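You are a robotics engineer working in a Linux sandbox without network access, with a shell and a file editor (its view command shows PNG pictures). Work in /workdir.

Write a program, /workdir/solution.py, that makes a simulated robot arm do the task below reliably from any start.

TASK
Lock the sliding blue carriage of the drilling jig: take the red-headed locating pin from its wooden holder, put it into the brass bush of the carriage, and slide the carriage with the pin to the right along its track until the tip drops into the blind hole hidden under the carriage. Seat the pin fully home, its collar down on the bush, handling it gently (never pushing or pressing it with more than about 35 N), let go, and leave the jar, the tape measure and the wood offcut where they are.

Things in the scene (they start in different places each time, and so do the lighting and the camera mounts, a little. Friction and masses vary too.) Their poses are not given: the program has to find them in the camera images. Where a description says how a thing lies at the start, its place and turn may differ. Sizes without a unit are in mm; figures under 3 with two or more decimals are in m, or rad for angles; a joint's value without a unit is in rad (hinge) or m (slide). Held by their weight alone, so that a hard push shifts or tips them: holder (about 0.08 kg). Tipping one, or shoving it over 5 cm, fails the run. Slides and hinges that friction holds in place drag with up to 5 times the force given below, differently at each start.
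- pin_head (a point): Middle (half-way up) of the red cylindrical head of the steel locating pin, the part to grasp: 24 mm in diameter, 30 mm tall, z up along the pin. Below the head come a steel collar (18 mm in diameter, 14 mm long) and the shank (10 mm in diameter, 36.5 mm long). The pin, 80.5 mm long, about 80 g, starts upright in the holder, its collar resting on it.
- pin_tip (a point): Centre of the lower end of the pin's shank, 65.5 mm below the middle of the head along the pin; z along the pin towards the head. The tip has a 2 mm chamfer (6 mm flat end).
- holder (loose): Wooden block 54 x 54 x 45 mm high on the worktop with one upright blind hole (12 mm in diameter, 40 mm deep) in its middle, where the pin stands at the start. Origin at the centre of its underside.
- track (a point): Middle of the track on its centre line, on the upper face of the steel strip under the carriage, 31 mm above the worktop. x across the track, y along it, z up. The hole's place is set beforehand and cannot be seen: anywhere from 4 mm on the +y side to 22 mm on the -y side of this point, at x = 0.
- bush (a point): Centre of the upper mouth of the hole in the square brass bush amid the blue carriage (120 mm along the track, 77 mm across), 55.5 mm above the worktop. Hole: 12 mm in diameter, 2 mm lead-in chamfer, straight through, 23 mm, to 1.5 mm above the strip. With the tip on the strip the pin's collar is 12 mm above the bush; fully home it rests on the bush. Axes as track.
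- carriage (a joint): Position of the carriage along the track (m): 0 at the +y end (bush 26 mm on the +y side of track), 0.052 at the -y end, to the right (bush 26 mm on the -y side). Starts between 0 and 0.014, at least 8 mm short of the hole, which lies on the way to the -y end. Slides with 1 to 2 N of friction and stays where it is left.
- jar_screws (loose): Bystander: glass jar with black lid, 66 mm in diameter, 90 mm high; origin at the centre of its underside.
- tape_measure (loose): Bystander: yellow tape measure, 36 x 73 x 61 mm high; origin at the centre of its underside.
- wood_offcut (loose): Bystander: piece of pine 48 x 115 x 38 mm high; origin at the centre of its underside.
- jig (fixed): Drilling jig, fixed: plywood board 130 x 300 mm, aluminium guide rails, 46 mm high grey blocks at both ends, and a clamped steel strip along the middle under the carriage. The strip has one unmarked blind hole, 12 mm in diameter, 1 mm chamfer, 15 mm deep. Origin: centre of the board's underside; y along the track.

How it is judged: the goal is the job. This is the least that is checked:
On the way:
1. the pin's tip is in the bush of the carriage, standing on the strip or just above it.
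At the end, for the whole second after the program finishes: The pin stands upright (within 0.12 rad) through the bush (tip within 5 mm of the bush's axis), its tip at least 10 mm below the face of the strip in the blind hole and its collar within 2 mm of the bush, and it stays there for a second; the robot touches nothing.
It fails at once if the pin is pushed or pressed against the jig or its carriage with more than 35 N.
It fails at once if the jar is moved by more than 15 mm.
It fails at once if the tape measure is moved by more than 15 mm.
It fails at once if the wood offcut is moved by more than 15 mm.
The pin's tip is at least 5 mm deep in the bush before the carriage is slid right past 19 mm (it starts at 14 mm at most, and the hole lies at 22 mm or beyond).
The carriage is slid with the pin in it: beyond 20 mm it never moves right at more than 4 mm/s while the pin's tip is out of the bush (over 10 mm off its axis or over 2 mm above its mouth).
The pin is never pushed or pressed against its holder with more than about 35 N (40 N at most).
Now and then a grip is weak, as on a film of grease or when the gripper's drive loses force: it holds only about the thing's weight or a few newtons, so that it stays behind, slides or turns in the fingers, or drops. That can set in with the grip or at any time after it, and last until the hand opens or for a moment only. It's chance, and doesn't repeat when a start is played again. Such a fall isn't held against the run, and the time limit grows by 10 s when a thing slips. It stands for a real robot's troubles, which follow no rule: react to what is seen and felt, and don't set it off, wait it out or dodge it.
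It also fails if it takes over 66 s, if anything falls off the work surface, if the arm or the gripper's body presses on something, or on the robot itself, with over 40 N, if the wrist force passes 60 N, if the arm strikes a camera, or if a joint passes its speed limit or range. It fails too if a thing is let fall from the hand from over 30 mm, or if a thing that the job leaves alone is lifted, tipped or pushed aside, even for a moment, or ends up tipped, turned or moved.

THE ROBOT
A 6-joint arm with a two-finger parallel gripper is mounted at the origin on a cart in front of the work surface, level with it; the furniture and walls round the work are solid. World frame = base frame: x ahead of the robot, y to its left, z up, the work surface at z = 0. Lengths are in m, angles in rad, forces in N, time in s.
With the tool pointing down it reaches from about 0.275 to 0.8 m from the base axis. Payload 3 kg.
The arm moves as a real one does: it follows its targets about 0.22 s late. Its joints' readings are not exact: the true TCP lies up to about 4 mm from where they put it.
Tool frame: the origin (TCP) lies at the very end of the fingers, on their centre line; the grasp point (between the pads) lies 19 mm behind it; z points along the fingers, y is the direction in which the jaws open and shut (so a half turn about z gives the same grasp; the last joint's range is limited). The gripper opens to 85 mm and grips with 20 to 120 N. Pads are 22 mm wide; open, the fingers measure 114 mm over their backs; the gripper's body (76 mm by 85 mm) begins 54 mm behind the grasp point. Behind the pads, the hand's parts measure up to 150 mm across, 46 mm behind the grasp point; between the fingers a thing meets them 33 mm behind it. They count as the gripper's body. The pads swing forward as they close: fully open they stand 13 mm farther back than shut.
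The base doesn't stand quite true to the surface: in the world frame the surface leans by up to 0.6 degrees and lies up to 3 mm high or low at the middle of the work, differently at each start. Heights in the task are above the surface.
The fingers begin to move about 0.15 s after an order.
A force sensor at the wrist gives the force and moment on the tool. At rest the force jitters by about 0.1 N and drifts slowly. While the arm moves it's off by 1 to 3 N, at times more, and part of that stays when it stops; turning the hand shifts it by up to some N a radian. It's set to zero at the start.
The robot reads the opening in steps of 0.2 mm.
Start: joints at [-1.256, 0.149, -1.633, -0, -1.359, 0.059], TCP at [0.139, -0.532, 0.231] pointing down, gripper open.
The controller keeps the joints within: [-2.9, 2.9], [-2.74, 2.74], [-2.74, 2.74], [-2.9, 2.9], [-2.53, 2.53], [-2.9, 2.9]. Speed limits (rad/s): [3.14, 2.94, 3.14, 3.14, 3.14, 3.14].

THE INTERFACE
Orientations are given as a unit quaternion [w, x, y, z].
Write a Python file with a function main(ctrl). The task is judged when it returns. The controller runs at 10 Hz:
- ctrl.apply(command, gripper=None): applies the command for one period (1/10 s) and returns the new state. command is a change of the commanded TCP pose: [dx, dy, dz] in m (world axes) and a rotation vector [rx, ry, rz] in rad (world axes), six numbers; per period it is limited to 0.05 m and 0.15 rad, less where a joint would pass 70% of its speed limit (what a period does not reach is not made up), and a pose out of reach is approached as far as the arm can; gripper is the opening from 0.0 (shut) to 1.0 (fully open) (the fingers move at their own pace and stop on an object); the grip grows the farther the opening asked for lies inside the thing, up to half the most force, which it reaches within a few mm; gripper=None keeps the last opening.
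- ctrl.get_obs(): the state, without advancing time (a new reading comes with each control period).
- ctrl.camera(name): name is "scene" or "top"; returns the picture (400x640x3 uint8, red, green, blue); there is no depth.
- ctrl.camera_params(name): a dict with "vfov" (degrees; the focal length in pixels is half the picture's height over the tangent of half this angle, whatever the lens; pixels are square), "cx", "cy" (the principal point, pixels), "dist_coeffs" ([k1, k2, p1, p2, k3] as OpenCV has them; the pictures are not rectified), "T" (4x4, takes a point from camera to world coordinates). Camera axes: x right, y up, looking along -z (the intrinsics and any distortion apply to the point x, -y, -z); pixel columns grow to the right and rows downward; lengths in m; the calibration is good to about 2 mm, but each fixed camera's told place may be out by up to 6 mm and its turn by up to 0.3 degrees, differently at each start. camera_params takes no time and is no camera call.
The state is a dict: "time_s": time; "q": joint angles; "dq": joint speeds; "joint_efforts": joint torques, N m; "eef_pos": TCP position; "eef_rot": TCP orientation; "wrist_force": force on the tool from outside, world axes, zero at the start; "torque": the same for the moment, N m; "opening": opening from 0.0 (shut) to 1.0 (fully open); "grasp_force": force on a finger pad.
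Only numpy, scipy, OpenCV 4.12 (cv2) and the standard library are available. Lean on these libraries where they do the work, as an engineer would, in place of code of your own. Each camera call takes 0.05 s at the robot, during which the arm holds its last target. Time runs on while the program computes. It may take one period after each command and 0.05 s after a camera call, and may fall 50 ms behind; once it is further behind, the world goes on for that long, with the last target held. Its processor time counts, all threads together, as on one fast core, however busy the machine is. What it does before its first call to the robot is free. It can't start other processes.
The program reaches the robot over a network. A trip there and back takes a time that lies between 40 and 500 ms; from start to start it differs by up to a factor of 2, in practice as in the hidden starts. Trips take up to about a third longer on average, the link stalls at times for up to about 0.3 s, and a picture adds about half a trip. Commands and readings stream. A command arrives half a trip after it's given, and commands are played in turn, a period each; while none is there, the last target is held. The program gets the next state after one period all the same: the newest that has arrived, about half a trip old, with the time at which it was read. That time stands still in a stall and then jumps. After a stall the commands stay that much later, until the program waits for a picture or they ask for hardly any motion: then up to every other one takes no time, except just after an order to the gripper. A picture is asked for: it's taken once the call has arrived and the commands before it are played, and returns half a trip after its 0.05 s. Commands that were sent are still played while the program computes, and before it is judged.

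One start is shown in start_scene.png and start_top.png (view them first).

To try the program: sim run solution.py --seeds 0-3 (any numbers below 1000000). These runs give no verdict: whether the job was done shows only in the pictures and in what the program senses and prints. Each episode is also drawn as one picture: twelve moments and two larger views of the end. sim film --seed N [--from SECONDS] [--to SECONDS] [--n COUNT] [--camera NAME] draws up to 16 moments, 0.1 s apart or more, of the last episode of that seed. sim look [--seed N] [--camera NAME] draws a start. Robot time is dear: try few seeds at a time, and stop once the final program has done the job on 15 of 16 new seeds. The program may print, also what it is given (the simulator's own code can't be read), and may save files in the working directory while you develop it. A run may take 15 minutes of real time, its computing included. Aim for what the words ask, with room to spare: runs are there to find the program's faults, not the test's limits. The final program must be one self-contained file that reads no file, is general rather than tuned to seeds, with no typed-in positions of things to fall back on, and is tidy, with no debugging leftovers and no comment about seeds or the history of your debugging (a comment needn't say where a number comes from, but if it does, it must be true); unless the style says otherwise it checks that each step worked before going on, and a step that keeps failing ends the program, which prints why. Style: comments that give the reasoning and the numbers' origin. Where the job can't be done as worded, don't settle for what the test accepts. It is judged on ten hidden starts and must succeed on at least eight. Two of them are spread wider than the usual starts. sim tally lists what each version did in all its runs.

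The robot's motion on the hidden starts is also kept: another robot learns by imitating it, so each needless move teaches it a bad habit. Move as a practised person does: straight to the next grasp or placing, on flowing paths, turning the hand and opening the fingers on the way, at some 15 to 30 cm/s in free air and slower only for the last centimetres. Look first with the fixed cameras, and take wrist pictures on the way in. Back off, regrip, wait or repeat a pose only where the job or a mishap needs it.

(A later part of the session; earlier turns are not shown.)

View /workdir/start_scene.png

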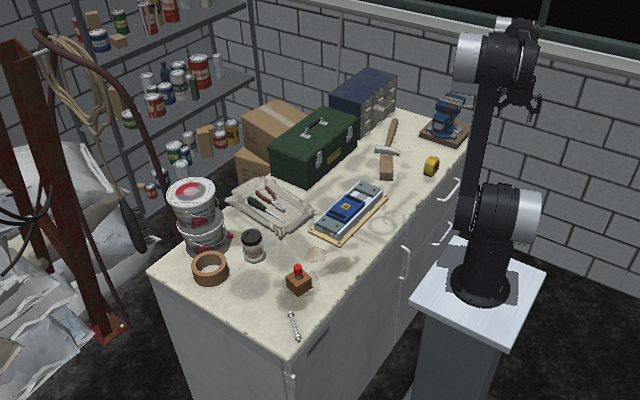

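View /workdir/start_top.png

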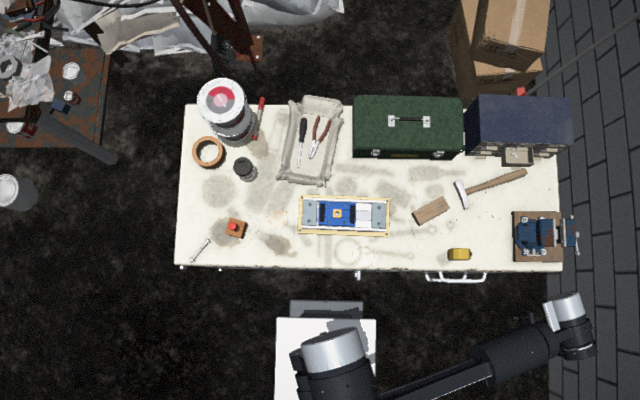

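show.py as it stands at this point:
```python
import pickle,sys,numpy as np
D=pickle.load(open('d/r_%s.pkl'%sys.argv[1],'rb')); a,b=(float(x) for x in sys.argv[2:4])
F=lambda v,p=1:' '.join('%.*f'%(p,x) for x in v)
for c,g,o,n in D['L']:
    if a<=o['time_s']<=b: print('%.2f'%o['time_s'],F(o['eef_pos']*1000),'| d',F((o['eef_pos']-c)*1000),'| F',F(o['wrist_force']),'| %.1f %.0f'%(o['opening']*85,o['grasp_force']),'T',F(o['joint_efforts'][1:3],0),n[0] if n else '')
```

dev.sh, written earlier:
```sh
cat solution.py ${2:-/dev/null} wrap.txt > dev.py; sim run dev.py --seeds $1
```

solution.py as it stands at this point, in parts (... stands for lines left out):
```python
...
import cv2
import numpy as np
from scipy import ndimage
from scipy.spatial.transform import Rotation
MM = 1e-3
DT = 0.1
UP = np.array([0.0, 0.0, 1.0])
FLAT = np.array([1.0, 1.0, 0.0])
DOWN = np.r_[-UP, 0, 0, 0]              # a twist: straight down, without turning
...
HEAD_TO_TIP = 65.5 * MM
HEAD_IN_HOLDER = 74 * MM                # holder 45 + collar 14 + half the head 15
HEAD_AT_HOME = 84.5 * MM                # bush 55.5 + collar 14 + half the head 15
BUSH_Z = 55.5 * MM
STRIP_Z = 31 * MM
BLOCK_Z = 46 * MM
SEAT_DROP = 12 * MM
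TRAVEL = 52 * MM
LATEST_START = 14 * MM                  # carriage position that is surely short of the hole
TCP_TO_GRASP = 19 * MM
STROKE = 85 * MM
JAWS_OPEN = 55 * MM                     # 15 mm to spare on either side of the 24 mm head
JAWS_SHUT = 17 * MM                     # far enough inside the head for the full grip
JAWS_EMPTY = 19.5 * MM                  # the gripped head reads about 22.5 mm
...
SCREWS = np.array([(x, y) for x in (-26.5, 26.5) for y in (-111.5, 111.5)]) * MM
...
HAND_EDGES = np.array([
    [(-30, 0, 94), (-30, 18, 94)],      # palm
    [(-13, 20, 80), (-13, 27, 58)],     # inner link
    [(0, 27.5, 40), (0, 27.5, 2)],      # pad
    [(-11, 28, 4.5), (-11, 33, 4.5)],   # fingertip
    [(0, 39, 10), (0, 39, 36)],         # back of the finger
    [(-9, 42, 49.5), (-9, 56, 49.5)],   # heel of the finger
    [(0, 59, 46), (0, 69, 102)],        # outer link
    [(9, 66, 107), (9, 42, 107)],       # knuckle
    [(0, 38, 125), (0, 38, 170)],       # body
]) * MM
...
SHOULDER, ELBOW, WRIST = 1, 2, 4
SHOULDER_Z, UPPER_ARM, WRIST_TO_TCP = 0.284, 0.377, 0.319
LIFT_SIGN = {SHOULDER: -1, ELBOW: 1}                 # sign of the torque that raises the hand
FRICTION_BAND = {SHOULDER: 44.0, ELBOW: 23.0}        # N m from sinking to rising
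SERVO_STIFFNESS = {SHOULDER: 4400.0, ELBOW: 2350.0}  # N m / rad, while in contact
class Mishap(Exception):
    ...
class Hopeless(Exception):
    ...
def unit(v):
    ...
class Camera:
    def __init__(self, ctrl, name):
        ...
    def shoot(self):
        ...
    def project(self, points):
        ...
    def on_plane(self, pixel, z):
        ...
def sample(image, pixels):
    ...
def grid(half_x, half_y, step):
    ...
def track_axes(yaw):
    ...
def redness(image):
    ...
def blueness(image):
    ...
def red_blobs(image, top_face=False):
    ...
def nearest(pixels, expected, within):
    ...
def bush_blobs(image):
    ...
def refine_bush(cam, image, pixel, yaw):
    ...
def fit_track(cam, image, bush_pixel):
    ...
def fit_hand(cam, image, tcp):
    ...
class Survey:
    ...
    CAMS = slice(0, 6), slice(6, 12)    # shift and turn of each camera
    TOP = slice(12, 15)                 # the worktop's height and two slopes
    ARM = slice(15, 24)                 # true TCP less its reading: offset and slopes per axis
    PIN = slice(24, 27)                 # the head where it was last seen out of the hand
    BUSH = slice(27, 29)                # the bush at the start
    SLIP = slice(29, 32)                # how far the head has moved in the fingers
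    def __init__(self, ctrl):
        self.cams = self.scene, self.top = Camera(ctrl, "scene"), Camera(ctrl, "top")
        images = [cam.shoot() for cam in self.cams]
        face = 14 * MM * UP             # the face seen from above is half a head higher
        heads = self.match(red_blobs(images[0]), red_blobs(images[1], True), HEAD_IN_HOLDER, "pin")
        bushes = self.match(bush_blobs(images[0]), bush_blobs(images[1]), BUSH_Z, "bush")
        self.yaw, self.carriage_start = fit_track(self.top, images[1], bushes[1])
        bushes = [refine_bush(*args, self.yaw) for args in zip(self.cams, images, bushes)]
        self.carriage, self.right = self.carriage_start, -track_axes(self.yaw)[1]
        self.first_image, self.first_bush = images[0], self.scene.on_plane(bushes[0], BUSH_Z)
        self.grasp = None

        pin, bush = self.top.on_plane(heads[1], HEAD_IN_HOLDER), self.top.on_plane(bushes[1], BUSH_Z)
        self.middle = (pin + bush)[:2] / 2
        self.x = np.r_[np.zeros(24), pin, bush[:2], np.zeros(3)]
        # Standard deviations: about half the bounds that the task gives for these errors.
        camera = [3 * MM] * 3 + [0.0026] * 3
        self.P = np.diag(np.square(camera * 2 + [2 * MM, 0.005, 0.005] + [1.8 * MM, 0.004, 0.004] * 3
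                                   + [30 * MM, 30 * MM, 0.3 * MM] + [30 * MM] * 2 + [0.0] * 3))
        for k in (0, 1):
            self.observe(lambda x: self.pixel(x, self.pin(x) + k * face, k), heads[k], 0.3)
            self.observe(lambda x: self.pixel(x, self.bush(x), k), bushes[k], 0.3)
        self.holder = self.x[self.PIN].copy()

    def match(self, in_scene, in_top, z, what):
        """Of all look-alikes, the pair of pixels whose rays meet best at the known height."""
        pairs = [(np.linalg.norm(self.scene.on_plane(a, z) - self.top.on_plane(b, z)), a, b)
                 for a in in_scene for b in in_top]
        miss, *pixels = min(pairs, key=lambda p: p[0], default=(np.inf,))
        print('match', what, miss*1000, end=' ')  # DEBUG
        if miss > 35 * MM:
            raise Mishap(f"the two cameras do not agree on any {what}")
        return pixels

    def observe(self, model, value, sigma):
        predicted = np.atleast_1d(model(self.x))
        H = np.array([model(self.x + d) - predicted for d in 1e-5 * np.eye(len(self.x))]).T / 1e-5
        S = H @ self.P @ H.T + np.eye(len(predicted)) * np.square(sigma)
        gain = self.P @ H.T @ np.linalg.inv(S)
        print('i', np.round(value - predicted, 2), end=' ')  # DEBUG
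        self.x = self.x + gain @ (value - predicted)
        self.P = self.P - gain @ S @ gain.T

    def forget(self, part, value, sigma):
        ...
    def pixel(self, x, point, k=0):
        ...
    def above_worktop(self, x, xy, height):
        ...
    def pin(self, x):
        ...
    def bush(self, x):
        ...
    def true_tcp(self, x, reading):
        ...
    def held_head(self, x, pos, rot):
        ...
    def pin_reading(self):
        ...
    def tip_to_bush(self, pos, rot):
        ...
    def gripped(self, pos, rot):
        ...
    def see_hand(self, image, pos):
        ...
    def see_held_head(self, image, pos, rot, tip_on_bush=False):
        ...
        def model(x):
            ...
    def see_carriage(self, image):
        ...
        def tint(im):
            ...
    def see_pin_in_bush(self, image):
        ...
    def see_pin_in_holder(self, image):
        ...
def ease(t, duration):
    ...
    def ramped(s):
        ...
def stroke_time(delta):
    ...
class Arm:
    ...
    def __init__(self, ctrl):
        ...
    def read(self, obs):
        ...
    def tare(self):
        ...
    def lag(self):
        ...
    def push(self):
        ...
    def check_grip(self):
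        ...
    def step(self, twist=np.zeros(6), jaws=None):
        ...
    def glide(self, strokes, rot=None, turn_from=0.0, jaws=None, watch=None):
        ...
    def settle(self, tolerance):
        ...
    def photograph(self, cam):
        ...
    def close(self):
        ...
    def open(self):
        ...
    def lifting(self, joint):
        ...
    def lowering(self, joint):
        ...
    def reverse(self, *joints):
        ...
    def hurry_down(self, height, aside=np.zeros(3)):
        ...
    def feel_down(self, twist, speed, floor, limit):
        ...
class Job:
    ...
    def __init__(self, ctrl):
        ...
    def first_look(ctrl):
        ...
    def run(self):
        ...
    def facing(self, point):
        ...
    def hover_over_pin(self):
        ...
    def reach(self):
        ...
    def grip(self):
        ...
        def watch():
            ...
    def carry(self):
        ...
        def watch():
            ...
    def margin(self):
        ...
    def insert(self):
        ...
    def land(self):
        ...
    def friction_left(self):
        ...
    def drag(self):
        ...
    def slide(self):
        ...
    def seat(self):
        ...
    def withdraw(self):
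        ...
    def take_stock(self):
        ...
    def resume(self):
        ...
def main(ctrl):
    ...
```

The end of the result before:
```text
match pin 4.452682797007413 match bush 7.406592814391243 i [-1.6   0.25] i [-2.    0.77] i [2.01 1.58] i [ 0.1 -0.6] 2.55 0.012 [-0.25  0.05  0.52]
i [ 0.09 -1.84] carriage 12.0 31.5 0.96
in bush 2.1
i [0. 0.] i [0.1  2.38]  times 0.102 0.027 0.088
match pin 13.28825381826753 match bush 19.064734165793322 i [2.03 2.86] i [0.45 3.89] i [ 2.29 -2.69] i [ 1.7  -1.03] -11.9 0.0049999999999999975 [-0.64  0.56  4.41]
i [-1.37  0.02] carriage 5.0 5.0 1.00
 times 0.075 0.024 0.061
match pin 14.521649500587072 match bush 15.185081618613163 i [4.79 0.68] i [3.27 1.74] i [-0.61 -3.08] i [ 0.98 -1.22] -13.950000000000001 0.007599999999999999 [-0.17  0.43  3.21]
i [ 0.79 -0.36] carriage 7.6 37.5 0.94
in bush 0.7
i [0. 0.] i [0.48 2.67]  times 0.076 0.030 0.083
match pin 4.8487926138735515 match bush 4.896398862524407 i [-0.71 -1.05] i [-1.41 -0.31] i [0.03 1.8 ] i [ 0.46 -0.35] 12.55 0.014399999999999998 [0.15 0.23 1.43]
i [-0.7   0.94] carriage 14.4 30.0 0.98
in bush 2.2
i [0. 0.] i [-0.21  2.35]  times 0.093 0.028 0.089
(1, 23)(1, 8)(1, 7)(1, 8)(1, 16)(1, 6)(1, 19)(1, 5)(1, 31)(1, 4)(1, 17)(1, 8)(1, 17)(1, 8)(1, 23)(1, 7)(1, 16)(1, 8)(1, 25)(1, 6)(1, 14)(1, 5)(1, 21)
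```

```bash
cd /workdir; python3 - <<'E'
s=open('solution.py').read()
s=s.replace('''        heads = self.match(red_blobs(images[0]), red_blobs(images[1], True), HEAD_IN_HOLDER, "pin")
        bushes = self.match(bush_blobs(images[0]), bush_blobs(images[1]), BUSH_Z, "bush")
''','''        # There is one bush but there are many red things; the bush shows how far the cameras differ.
        self.disparity = np.zeros(3)
        bushes = self.match(bush_blobs(images[0]), bush_blobs(images[1]), BUSH_Z, 45 * MM, "bush")
        self.disparity = self.scene.on_plane(bushes[0], BUSH_Z) - self.top.on_plane(bushes[1], BUSH_Z)
        heads = self.match(red_blobs(images[0]), red_blobs(images[1], True), HEAD_IN_HOLDER, 20 * MM, "pin")
''')
i=s.index("    def match(");j=s.index("    def observe(")
s=s[:i]+'''    def match(self, in_scene, in_top, z, within, what):
        """Of all look-alikes in the arm's reach, the pixels whose rays meet best at the known height."""
        seen = [(self.scene.on_plane(a, z) - self.disparity, a) for a in in_scene]
        above = [(self.top.on_plane(b, z), b) for b in in_top]
        pairs = [(np.linalg.norm(p - q), a, b) for p, a in seen for q, b in above if np.hypot(*q[:2]) < 0.8]
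        miss, *pixels = min(pairs, key=lambda pair: pair[0], default=(np.inf,))
        print(what, np.round(sorted(p[0]*1000 for p in pairs)[:2]), end=' ')  # DEBUG
        if miss > within:
            raise Mishap(f"the two cameras do not agree on any {what}")
        return pixels

'''+s[j:]
open('solution.py','w').write(s)
E
sh dev.sh 4-11 | grep -v drawn
```

```text
seed 4: ran (29.72 s, 0.17 s of it while the program computed)
  peaks (forces smoothed over 0.04 s; joint_speed as a share of its limit): {'wrist_N': 23.57, 'joint_speed': 0.25}
  printed:
    bush [8.] pin [ 4. 70.] i [-0.03 -1.2 ] i [-1.46 -1.23] i [0.36 1.5 ] i [-0.87  0.79] [reach 0.5] i [0.69 0.3 ] [grip 5.8] [carry 7.5] Recovering: the grip has gone weak.
    [take_stock 7.8] carriage 7.0 7.0 1.00
    i [-1.18  0.04] [grip 8.7] [carry 10.1] i [ 0.19 -0.33] [insert 13.7] delta [ -0.7   0.1 -31.2] [land 17.8] strip 0.1 lat 6.9 out 0 left 43 [slide 19.7] probe 34.4 at 23.5 [seat 24.6] depth 11.5 F [6.8 2.1 8.1] [withdraw 26.7] carriage 38.2 35.5 0.95
    in bush 1.9
    i [0. 0.] i [0.22 2.38] The pin is home and the carriage is locked.
    LOG ee73c
seed 5: ran (24.76 s, 0.11 s of it while the program computed)
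  peaks (forces smoothed over 0.04 s; joint_speed as a share of its limit): {'wrist_N': 24.03, 'joint_speed': 0.23}
  printed:
    bush [7.] pin [ 2. 70.] i [-1.24 -1.12] i [-2.09 -0.52] i [0.11 2.39] i [ 0.5 -0.2] [reach 0.8] i [-0.52 -0.53] [grip 5.1] [carry 6.8] i [0.08 0.05] [insert 9.9] delta [ -0.8   0.1 -29.8] [land 13.7] strip -1.6 lat 5.5 out 0 left 44 [slide 16.1] probe 23.8 at 18.4 [seat 19.5] depth 11.7 F [3.9 5.4 8.4] [withdraw 21.7] carriage 27.7 25.0 0.98
    in bush 0.8
    i [0. 0.] i [0.27 2.66] The pin is home and the carriage is locked.
    LOG f120c
seed 6: stopped at 66.00 s: out of time (66.0 s, 0.12 s of it while the program computed)
  peaks (forces smoothed over 0.04 s; joint_speed as a share of its limit): {'wrist_N': 25.04, 'joint_speed': 0.24}
  printed:
    bush [8.] pin [ 4. 68.] i [-1.66 -1.78] i [-2.16 -0.68] i [-0.01  3.01] i [ 0.38 -0.6 ] [reach 0.4] i [-1.13 -1.  ] [grip 5.3] [carry 7.0] i [-0.09 -0.46] [insert 10.2] delta [ -1.3   0.3 -30.8] [land 14.0] strip 0.6 lat 0.9 out 1 left 1 [slide 15.7] Recovering: no hole is felt along the track.
    [take_stock 20.8] carriage 51.4 51.5 0.95
    in bush 14.1
    i [0. 0.] i [ 1.19 -0.49] [grip 21.9] [resume 22.9] [land 25.4] strip -0.1 lat 5.5 out 1 left 1 [slide 29.0] probe 35.3 at 32.9 Recovering: the tip is caught on the hole's rim.
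    [take_stock 33.6] carriage 37.9 36.5 0.96
    in bush 14.1
    i [0. 0.] i [ 0.77 -0.49] [grip 34.5] [resume 35.8] [land 37.3] strip 2.2 lat 6.2 out 1 left -2 [slide 41.1] Recovering: no hole is felt along the track.
    [take_stock 45.2] carriage 51.6 51.5 0.96
    in bush 16.7
    i [0. 0.] i [ 0.2  -1.09] [grip 46.3] [resume 47.4] [land 50.0] strip -0.0 lat 5.5 out 1 left -3 [slide 54.3] Recovering: no hole is felt along the track.
    [take_stock 60.0] carriage 51.9 51.5 0.96
    in bush 15.9
    i [0. 0.] i [ 0.29 -0.91] [grip 60.8] [resume 62.0] [land 64.5] LOG 75086
seed 7: ran (25.9 s, 0.11 s of it while the program computed)
  peaks (forces smoothed over 0.04 s; joint_speed as a share of its limit): {'wrist_N': 20.48, 'joint_speed': 0.25}
  printed:
    bush [13.] pin [ 8. 57.] i [2.64 0.81] i [2.   2.06] i [ 0.25 -1.84] i [ 1.11 -1.64] [reach 0.4] i [-0.    0.04] [grip 4.9] [carry 6.5] i [ 0.23 -0.1 ] [insert 9.6] delta [ -0.5   0.  -30.6] [land 13.5] strip -1.2 lat 1.6 out 1 left 1 [slide 15.6] probe 33.9 at 19.8 [seat 20.7] depth 11.9 F [-2.2  7.4 10.2] [withdraw 22.9] carriage 37.6 35.0 0.93
    in bush 1.6
    i [0. 0.] i [0.27 2.47] The pin is home and the carriage is locked.
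    LOG a56e2
seed 8: ran (26.32 s, 0.1 s of it while the program computed)
  peaks (forces smoothed over 0.04 s; joint_speed as a share of its limit): {'wrist_N': 17.91, 'joint_speed': 0.25}
  printed:
    bush [10.] pin [ 1. 68.] i [-1.37 -2.11] i [-1.78 -1.63] i [-0.36  2.96] i [-0.32 -0.18] [reach 0.4] i [-0.39 -1.52] [grip 4.9] [carry 6.6] i [-0.17 -0.07] [insert 9.3] delta [ -1.5  -0.6 -31.3] [land 13.1] strip 0.0 lat 1.3 out 1 left 0 [slide 14.7] probe 41.1 at 19.9 [seat 21.1] depth 11.8 F [-2.2  5.5  9.6] [withdraw 23.3] carriage 44.8 43.0 0.96
    in bush 2.7
    i [0. 0.] i [-0.1   2.21] The pin is home and the carriage is locked.
    LOG 1928b
seed 9: ran (23.44 s, 0.1 s of it while the program computed)
  peaks (forces smoothed over 0.04 s; joint_speed as a share of its limit): {'wrist_N': 24.28, 'joint_speed': 0.25}
  printed:
    bush [13.] pin [  4. 113.] i [3.38 2.56] i [2.1  2.43] i [ 1.81 -3.37] i [-0.21 -0.23] [reach 0.5] i [-1.71 -0.65] [grip 5.3] [carry 7.0] i [0.04 1.16] [insert 10.1] delta [ -0.1  -1.7 -28.3] [land 13.6] strip 1.9 lat 0.4 out 0 left 15 [slide 14.9] probe 21.5 at 16.6 [seat 18.0] depth 11.7 F [-8.2  5.9 11.7] [withdraw 20.4] carriage 25.8 24.5 0.97
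    in bush 3.7
    i [0. 0.] i [0.35 2.02] The pin is home and the carriage is locked.
    LOG 93ecd
seed 10: ran (26.06 s, 0.11 s of it while the program computed)
  peaks (forces smoothed over 0.04 s; joint_speed as a share of its limit): {'wrist_N': 24.4, 'joint_speed': 0.26}
  printed:
    bush [1.] pin [ 4. 66.] i [ 0.81 -0.9 ] i [0.22 0.18] i [-0.53  0.47] i [ 0.64 -0.81] [reach 0.4] i [-0.69 -0.08] [grip 4.7] [carry 6.4] i [ 0.55 -0.32] [insert 9.5] delta [  0.2   0.7 -30.7] [land 13.0] strip -0.6 lat 3.4 out 0 left 7 [slide 15.0] probe 40.1 at 19.9 [seat 21.0] depth 11.6 F [4.9 5.9 9.5] [withdraw 23.1] carriage 43.8 41.0 0.98
    in bush 1.6
    i [0. 0.] i [0.11 2.46] The pin is home and the carriage is locked.
    LOG 0c706
seed 11: ran (24.48 s, 0.12 s of it while the program computed)
  peaks (forces smoothed over 0.04 s; joint_speed as a share of its limit): {'wrist_N': 17.02, 'joint_speed': 0.26}
  printed:
    bush [6.] pin [ 3. 67.] i [-0.59  0.47] i [-1.31  0.46] i [1.58 0.65] i [-0.22  0.07] [reach 0.4] i [ 1.96 -0.04] [grip 5.0] [carry 6.7] i [ 0.16 -0.01] [insert 10.1] delta [  0.   -0.2 -30. ] [land 13.6] strip 0.9 lat 0.3 out 1 left 3 [slide 14.8] probe 29.3 at 18.2 [seat 19.4] depth 11.7 F [4.2 4.8 7.4] [withdraw 21.4] carriage 33.3 32.0 0.99
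    in bush 2.0
    i [0. 0.] i [-0.09  2.37] The pin is home and the carriage is locked.
    LOG 8123b
8 run
```

```bash
cd /workdir; python3 show.py 75086 15.2 21.3; echo; python3 show.py 75086 28.5 33.8; echo; python3 show.py 75086 42.5 44.5
```

```text
15.22 504.1 -8.3 77.5 | d -0.3 -0.2 1.7 | F -0.0 0.2 -0.4 | 22.6 59 T -1 27 feel_down
15.34 504.1 -8.2 77.1 | d -0.3 -0.1 1.7 | F -0.1 -0.1 -0.3 | 22.6 59 T -2 28 feel_down
15.43 504.1 -8.2 76.9 | d -0.3 -0.1 1.7 | F -0.0 0.2 -0.4 | 22.6 59 T -2 28 feel_down
15.53 504.1 -8.3 76.6 | d -0.3 -0.2 1.8 | F -0.4 -0.1 3.3 | 22.6 59 T -1 29 feel_down
15.65 504.2 -8.3 76.6 | d -0.1 -0.2 1.9 | F -1.2 -0.1 4.4 | 22.6 59 T 1 28 feel_down
15.73 504.4 -8.3 76.6 | d 0.0 0.1 1.9 | F -2.1 -0.2 7.8 | 22.6 59 T 1 27 drag
15.84 504.5 -8.2 76.5 | d 0.2 0.7 2.0 | F -2.5 -0.4 10.0 | 22.6 60 T 3 26 drag
15.94 504.6 -8.2 76.5 | d 0.4 1.6 1.9 | F -2.9 -0.4 12.2 | 22.6 60 T 3 25 drag
16.05 504.8 -8.5 76.4 | d 0.6 2.3 1.9 | F -2.7 1.3 13.4 | 22.6 60 T 4 25 drag
16.12 504.9 -8.8 76.5 | d 0.7 2.9 1.9 | F -2.3 2.4 13.3 | 22.6 60 T 4 24 drag
16.24 505.1 -9.3 76.4 | d 1.0 3.3 1.9 | F -2.8 5.8 13.9 | 22.6 60 T 4 24 drag
16.34 505.2 -9.8 76.5 | d 1.1 3.7 1.9 | F -2.5 8.1 13.4 | 22.6 60 T 4 24 drag
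16.44 505.2 -10.4 76.4 | d 1.2 3.9 1.9 | F -2.9 8.6 13.9 | 22.6 60 T 3 24 drag
16.54 505.1 -11.3 76.4 | d 1.2 4.0 1.9 | F -3.1 8.3 13.9 | 22.6 60 T 3 23 drag
16.65 505.1 -12.2 76.4 | d 1.2 3.9 1.9 | F -3.1 8.0 13.9 | 22.6 60 T 3 23 drag
16.75 505.1 -13.1 76.4 | d 1.2 4.0 1.8 | F -3.6 8.1 13.8 | 22.6 60 T 2 23 drag
16.85 505.0 -14.0 76.4 | d 1.3 4.0 1.9 | F -4.1 8.6 14.4 | 22.6 60 T 2 23 drag
16.95 505.0 -14.9 76.4 | d 1.3 4.0 1.9 | F -4.6 8.4 14.5 | 22.6 60 T 2 23 drag
17.02 505.0 -15.6 76.4 | d 1.3 4.2 1.9 | F -4.9 8.1 14.0 | 22.6 60 T 2 23 drag
17.05 505.0 -15.8 76.4 | d 1.4 4.9 1.9 | F -4.8 8.3 14.2 | 22.6 60 T 2 23 drag
17.23 504.9 -17.5 76.4 | d 1.3 4.1 1.8 | F -5.4 8.6 14.4 | 22.6 60 T 1 22 drag
17.32 504.8 -18.2 76.4 | d 1.3 4.2 1.8 | F -5.7 8.9 14.1 | 22.6 60 T 1 22 drag
17.43 504.8 -18.9 76.4 | d 1.4 4.4 1.9 | F -5.5 8.8 14.2 | 22.6 60 T 1 22 drag
17.54 504.8 -19.7 76.4 | d 1.4 4.6 1.9 | F -5.5 8.5 14.4 | 22.6 60 T 1 22 drag
17.64 504.8 -20.5 76.4 | d 1.4 4.6 1.8 | F -6.0 8.9 14.3 | 22.6 60 T 0 22 drag
17.75 504.7 -21.5 76.4 | d 1.4 4.6 1.8 | F -5.6 8.7 14.5 | 22.6 60 T 0 22 drag
17.84 504.7 -22.3 76.4 | d 1.4 4.7 1.8 | F -6.2 8.6 14.5 | 22.6 60 T 0 22 drag
17.92 504.6 -23.0 76.4 | d 1.5 4.9 1.8 | F -6.0 8.5 14.8 | 22.6 60 T 0 22 drag
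18.04 504.6 -24.1 76.4 | d 1.5 4.7 1.8 | F -6.2 8.6 14.5 | 22.6 60 T -0 22 drag
18.15 504.5 -25.1 76.4 | d 1.5 4.6 1.8 | F -6.1 8.4 14.0 | 22.6 60 T -0 21 drag
18.23 504.5 -25.8 76.4 | d 1.5 4.7 1.8 | F -6.5 8.3 13.5 | 22.6 60 T -0 21 drag
18.33 504.4 -26.8 76.4 | d 1.5 4.7 1.8 | F -7.0 7.4 12.5 | 22.6 60 T -0 21 drag
18.44 504.3 -27.8 76.4 | d 1.4 4.5 1.8 | F -6.9 7.1 11.0 | 22.6 60 T -0 21 drag
18.55 504.3 -28.9 76.3 | d 1.4 4.4 1.8 | F -7.0 6.4 8.7 | 22.6 60 T -0 21 drag
18.64 504.2 -29.8 76.3 | d 1.4 4.3 1.8 | F -7.6 5.6 6.0 | 22.6 59 T -0 21 drag
18.75 504.1 -30.9 76.3 | d 1.4 4.2 1.9 | F -7.2 5.7 5.8 | 22.6 59 T -0 21 drag
18.84 504.1 -31.7 76.3 | d 1.4 4.3 2.0 | F -7.5 5.8 6.0 | 22.6 59 T -0 21 drag
18.95 504.0 -32.7 76.3 | d 1.3 4.2 2.0 | F -7.4 5.8 5.7 | 22.6 59 T 0 21 drag
19.04 503.9 -33.5 76.3 | d 1.4 4.2 2.1 | F -7.3 6.0 5.7 | 22.6 59 T 1 22 drag
19.14 503.9 -34.4 76.3 | d 1.3 4.2 2.2 | F -7.3 5.8 5.5 | 22.6 59 T 1 22 drag
19.25 503.8 -35.4 76.3 | d 1.3 4.1 2.3 | F -7.0 5.8 5.2 | 22.6 59 T 2 22 drag
19.33 503.8 -36.1 76.3 | d 1.3 4.3 2.5 | F -6.7 5.9 6.5 | 22.6 59 T 3 22 drag
19.44 503.7 -37.0 76.3 | d 1.3 4.3 2.5 | F -5.9 6.7 8.3 | 22.6 59 T 4 22 drag
19.55 503.7 -37.9 76.4 | d 1.4 4.3 2.6 | F -5.4 7.4 9.4 | 22.6 60 T 6 22 drag
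19.65 503.6 -38.7 76.4 | d 1.4 4.4 2.6 | F -5.2 8.1 10.6 | 22.6 60 T 7 22 drag
19.74 503.6 -39.5 76.4 | d 1.4 4.5 2.6 | F -5.0 8.0 11.4 | 22.6 60 T 8 22 drag
19.84 503.6 -40.4 76.4 | d 1.4 4.6 2.7 | F -4.5 8.6 11.8 | 22.6 60 T 8 22 drag
19.94 503.5 -41.3 76.4 | d 1.4 4.6 2.7 | F -4.5 8.7 12.0 | 22.6 60 T 8 22 drag
20.05 503.4 -42.1 76.3 | d 1.4 4.6 2.5 | F -3.6 10.4 22.6 | 22.6 61 T 7 23 drag
20.14 503.4 -42.9 76.3 | d 1.2 4.8 2.4 | F -3.1 10.5 22.3 | 22.6 61 T 7 23 drag
20.15 503.4 -42.9 76.3 | d 1.0 5.6 2.3 | F -3.4 10.3 22.5 | 22.6 61 T 7 23 drag
20.32 503.2 -44.5 76.3 | d 0.8 5.0 2.1 | F -3.4 10.0 21.6 | 22.6 61 T 8 23 drag
20.44 503.2 -45.6 76.3 | d 0.6 4.8 2.0 | F -3.5 9.8 19.4 | 22.6 61 T 8 23 drag
20.55 503.2 -46.5 76.4 | d 0.5 4.8 2.0 | F -4.2 9.1 17.5 | 22.6 60 T 9 24 drag
20.65 503.0 -47.4 76.3 | d 0.4 4.8 1.9 | F -3.6 9.5 16.8 | 22.6 60 T 9 25 drag
20.75 503.0 -48.2 76.3 | d 0.4 4.9 1.9 | F -3.3 9.3 17.0 | 22.6 60 T 9 26 drag
20.84 503.0 -49.1 76.4 | d 0.4 4.9 1.9 | F -4.6 8.5 14.2 | 22.6 60 T 7 25 drag
20.94 503.1 -49.9 76.3 | d 0.5 4.1 1.8 | F -6.3 9.8 18.7 | 22.6 60 T 5 24 open
21.04 503.1 -50.8 76.3 | d 0.5 3.2 1.8 | F -7.1 9.1 18.8 | 22.6 61 T 6 25 open
21.14 503.1 -51.6 76.3 | d 0.5 2.4 1.8 | F -6.1 13.3 18.1 | 22.6 60 T 6 25 open
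21.23 503.1 -51.9 76.3 | d 0.5 2.1 1.8 | F -5.6 16.3 17.6 | 22.6 60 T 5 25 open

28.52 502.0 -11.6 78.9 | d 0.3 -0.6 1.9 | F -1.5 -4.7 3.2 | 22.4 60 T -0 25 feel_down
28.62 502.0 -11.6 78.6 | d 0.3 -0.6 1.9 | F -1.4 -5.0 2.9 | 22.4 60 T -0 25 feel_down
28.72 502.0 -11.6 78.3 | d 0.3 -0.6 1.9 | F -1.5 -4.8 2.7 | 22.4 60 T -0 25 feel_down
28.82 502.0 -11.6 78.0 | d 0.3 -0.6 1.9 | F -1.3 -4.8 3.3 | 22.4 60 T -0 25 feel_down
28.91 502.0 -11.6 77.7 | d 0.3 -0.6 2.0 | F -1.6 -4.9 4.2 | 22.4 60 T -0 25 feel_down
29.02 502.1 -11.6 77.6 | d 0.3 -0.6 2.1 | F -2.0 -5.1 10.0 | 22.6 60 T 3 25 feel_down
29.12 502.1 -11.6 77.5 | d 0.3 -0.3 2.1 | F -2.3 -5.3 13.7 | 22.6 61 T 5 25 drag
29.23 502.1 -11.6 77.5 | d 0.4 0.3 2.0 | F -2.9 -5.7 17.8 | 22.6 61 T 6 24 drag
29.32 502.3 -11.6 77.5 | d 0.6 1.2 2.0 | F -4.4 -6.0 18.3 | 22.6 61 T 6 24 drag
29.43 502.3 -11.6 77.4 | d 0.6 2.1 1.9 | F -5.0 -6.2 19.4 | 22.6 61 T 6 23 drag
29.52 502.3 -11.6 77.5 | d 0.6 3.0 1.8 | F -5.2 -6.3 19.6 | 22.6 61 T 6 23 drag
29.61 502.3 -11.6 77.4 | d 0.5 3.9 1.7 | F -4.9 -6.4 19.5 | 22.6 61 T 6 23 drag
29.72 502.4 -11.6 77.5 | d 0.5 4.8 1.7 | F -4.9 -6.4 19.4 | 22.6 61 T 6 23 drag
29.82 502.4 -11.6 77.5 | d 0.5 5.7 1.6 | F -4.7 -6.4 19.4 | 22.6 61 T 6 23 drag
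29.93 502.4 -11.7 77.4 | d 0.5 6.5 1.5 | F -4.7 -6.0 19.4 | 22.6 61 T 5 24 drag
30.02 502.4 -11.6 77.5 | d 0.4 7.5 1.5 | F -4.4 -5.9 19.4 | 22.6 61 T 5 24 drag
30.11 502.4 -12.1 77.4 | d 0.4 7.9 1.4 | F -2.5 -1.8 17.2 | 22.6 61 T 5 24 drag
30.23 502.6 -12.8 77.4 | d 0.7 8.1 1.4 | F -2.7 1.6 16.4 | 22.6 61 T 4 24 drag
30.32 502.7 -13.1 77.4 | d 0.8 8.7 1.3 | F -2.3 2.5 17.5 | 22.6 61 T 4 24 drag
30.41 502.9 -13.6 77.5 | d 1.0 9.1 1.4 | F -1.7 2.4 12.6 | 22.6 61 T 4 23 drag
30.52 503.1 -14.5 77.5 | d 1.3 9.1 1.4 | F -1.0 5.0 11.8 | 22.6 61 T 4 24 drag
30.60 503.2 -14.8 77.5 | d 1.4 9.7 1.4 | F -1.0 7.0 12.5 | 22.6 61 T 4 24 drag
30.72 503.2 -15.3 77.4 | d 1.4 10.1 1.3 | F -0.2 8.3 12.9 | 22.6 62 T 3 24 drag
30.82 503.1 -16.2 77.4 | d 1.4 10.1 1.3 | F -0.5 8.1 13.2 | 22.6 62 T 3 24 drag
30.84 503.1 -16.3 77.4 | d 1.5 10.9 1.3 | F -0.3 8.2 13.2 | 22.6 62 T 3 24 drag
31.00 503.0 -17.8 77.4 | d 1.5 10.3 1.3 | F -0.9 8.2 13.4 | 22.6 62 T 3 24 drag
31.12 503.0 -18.7 77.4 | d 1.5 10.3 1.3 | F -1.1 8.0 13.3 | 22.6 62 T 3 24 drag
31.21 503.0 -19.4 77.4 | d 1.5 10.5 1.3 | F -1.1 8.3 13.6 | 22.6 62 T 3 24 drag
31.32 502.9 -20.3 77.4 | d 1.5 10.5 1.3 | F -1.5 8.4 13.7 | 22.6 62 T 3 24 drag
31.41 502.9 -21.1 77.4 | d 1.6 10.6 1.3 | F -1.6 8.2 13.6 | 22.6 62 T 3 24 drag
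31.52 502.9 -22.1 77.4 | d 1.6 10.5 1.3 | F -2.2 7.8 13.6 | 22.6 62 T 3 24 drag
31.62 502.8 -22.9 77.4 | d 1.6 10.6 1.3 | F -2.1 8.1 13.2 | 22.6 62 T 3 24 drag
31.73 502.8 -23.9 77.4 | d 1.6 10.5 1.3 | F -2.1 8.2 13.4 | 22.6 62 T 3 24 drag
31.82 502.7 -24.8 77.4 | d 1.6 10.5 1.3 | F -2.2 8.0 13.5 | 22.6 62 T 3 24 drag
31.92 502.7 -25.6 77.4 | d 1.6 10.6 1.3 | F -2.3 8.3 13.2 | 22.6 62 T 3 24 drag
32.02 502.6 -26.6 77.4 | d 1.6 10.5 1.3 | F -2.2 7.9 12.2 | 22.6 61 T 3 24 drag
32.10 502.5 -27.3 77.4 | d 1.6 10.7 1.3 | F -2.2 7.6 11.5 | 22.6 61 T 3 24 drag
32.23 502.4 -28.5 77.3 | d 1.5 10.4 1.3 | F -2.8 6.7 9.3 | 22.6 61 T 3 24 drag
32.33 502.4 -29.5 77.3 | d 1.5 10.3 1.2 | F -3.2 5.8 7.5 | 22.4 61 T 3 24 drag
32.42 502.3 -30.4 77.3 | d 1.5 10.3 1.3 | F -3.2 5.6 5.0 | 22.4 60 T 3 24 drag
32.52 502.2 -31.3 77.3 | d 1.5 10.2 1.4 | F -3.5 5.6 4.3 | 22.4 60 T 4 24 drag
32.61 502.2 -32.2 77.3 | d 1.5 10.3 1.5 | F -3.4 5.6 4.3 | 22.4 60 T 4 24 drag
32.73 502.1 -33.2 77.3 | d 1.4 10.1 1.6 | F -3.3 5.5 3.9 | 22.4 60 T 5 24 drag
32.80 502.0 -33.9 77.3 | d 1.4 10.4 1.7 | F -2.9 5.7 3.6 | 22.4 60 T 5 24 drag
32.92 501.8 -35.0 76.8 | d 1.3 10.2 1.3 | F -1.9 5.9 3.4 | 22.4 60 T -1 24 drag
33.02 501.7 -35.8 76.6 | d 1.1 9.3 1.5 | F -0.6 7.1 4.4 | 22.4 60 T -0 24 feel_down
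33.12 501.7 -36.5 76.5 | d 1.1 8.7 1.9 | F 0.7 9.0 5.5 | 22.4 61 T 1 25 feel_down
33.21 501.8 -37.1 76.5 | d 1.2 8.1 2.3 | F -0.4 10.8 7.6 | 22.4 61 T 2 25 feel_down
33.30 501.8 -37.3 76.4 | d 1.2 7.8 2.7 | F -0.8 11.1 10.8 | 22.4 61 T 4 25 feel_down
33.39 501.8 -37.4 76.3 | d 1.2 7.8 2.7 | F 0.4 11.8 13.6 | 22.6 62 T 5 25 feel_down
33.51 502.0 -37.5 76.2 | d 1.4 7.6 2.8 | F -2.0 11.9 16.1 | 22.6 62 T 5 23 feel_down
33.62 502.1 -37.6 76.0 | d 1.5 7.6 2.8 | F -2.3 11.9 17.8 | 22.6 62 T 6 22 feel_down
33.71 502.1 -37.6 75.9 | d 1.5 7.6 2.7 | F -2.5 12.1 19.6 | 22.6 62 T 7 22 open

42.52 502.4 -28.3 79.8 | d 1.4 9.5 4.5 | F -4.7 6.0 13.4 | 22.4 61 T 4 27 drag
42.60 502.4 -28.9 79.8 | d 1.5 9.8 4.5 | F -4.7 5.8 12.3 | 22.4 61 T 4 27 drag
42.70 502.3 -29.8 79.7 | d 1.4 9.9 4.5 | F -4.4 5.6 11.0 | 22.4 61 T 4 27 drag
42.82 502.2 -30.8 79.7 | d 1.4 9.7 4.5 | F -4.8 5.4 9.2 | 22.4 60 T 4 27 drag
42.92 502.2 -31.7 79.7 | d 1.4 9.7 4.5 | F -5.0 5.4 9.7 | 22.4 60 T 4 27 drag
43.01 502.1 -32.6 79.7 | d 1.4 9.8 4.5 | F -4.8 5.4 9.5 | 22.4 60 T 4 27 drag
43.12 502.0 -33.6 79.7 | d 1.4 9.6 4.5 | F -5.1 5.5 8.4 | 22.4 60 T 4 27 drag
43.21 502.0 -34.4 79.7 | d 1.4 9.8 4.6 | F -4.9 5.8 8.3 | 22.4 60 T 5 27 drag
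43.33 501.9 -35.4 79.7 | d 1.3 9.6 4.6 | F -4.7 5.3 8.1 | 22.4 60 T 5 27 drag
43.41 501.9 -36.2 79.7 | d 1.3 9.8 4.6 | F -4.4 5.5 7.9 | 22.4 60 T 5 28 drag
43.52 501.8 -37.1 79.7 | d 1.3 9.7 4.7 | F -4.0 5.7 7.7 | 22.4 60 T 6 28 drag
43.59 501.8 -37.7 79.7 | d 1.4 10.0 4.7 | F -4.6 7.1 8.2 | 22.4 60 T 7 28 drag
43.59 501.8 -37.7 79.7 | d 1.5 10.9 4.8 | F -4.6 7.1 8.2 | 22.4 60 T 7 28 drag
43.82 501.8 -39.6 79.8 | d 1.5 9.0 4.8 | F -4.3 8.0 12.9 | 22.4 61 T 8 28 drag
43.91 501.9 -40.3 79.8 | d 1.6 9.2 4.9 | F -5.6 8.8 13.8 | 22.4 61 T 5 27 drag
44.02 502.0 -41.2 79.7 | d 1.8 9.2 4.8 | F -7.8 8.3 17.7 | 22.4 61 T 4 26 drag
44.12 502.0 -41.8 79.7 | d 1.8 9.5 4.8 | F -7.6 9.3 17.3 | 22.4 61 T 5 26 drag
44.22 502.0 -42.2 79.7 | d 1.8 10.0 4.7 | F -7.6 9.1 17.3 | 22.4 61 T 5 26 drag
44.33 502.0 -43.0 79.7 | d 1.8 10.1 4.7 | F -8.0 9.1 17.1 | 22.4 61 T 5 26 drag
44.42 501.9 -43.8 79.7 | d 1.8 10.2 4.7 | F -7.9 9.5 17.4 | 22.4 61 T 5 26 drag
44.49 501.9 -44.4 79.7 | d 1.7 10.5 4.6 | F -8.1 9.2 17.4 | 22.4 61 T 5 26 drag
```

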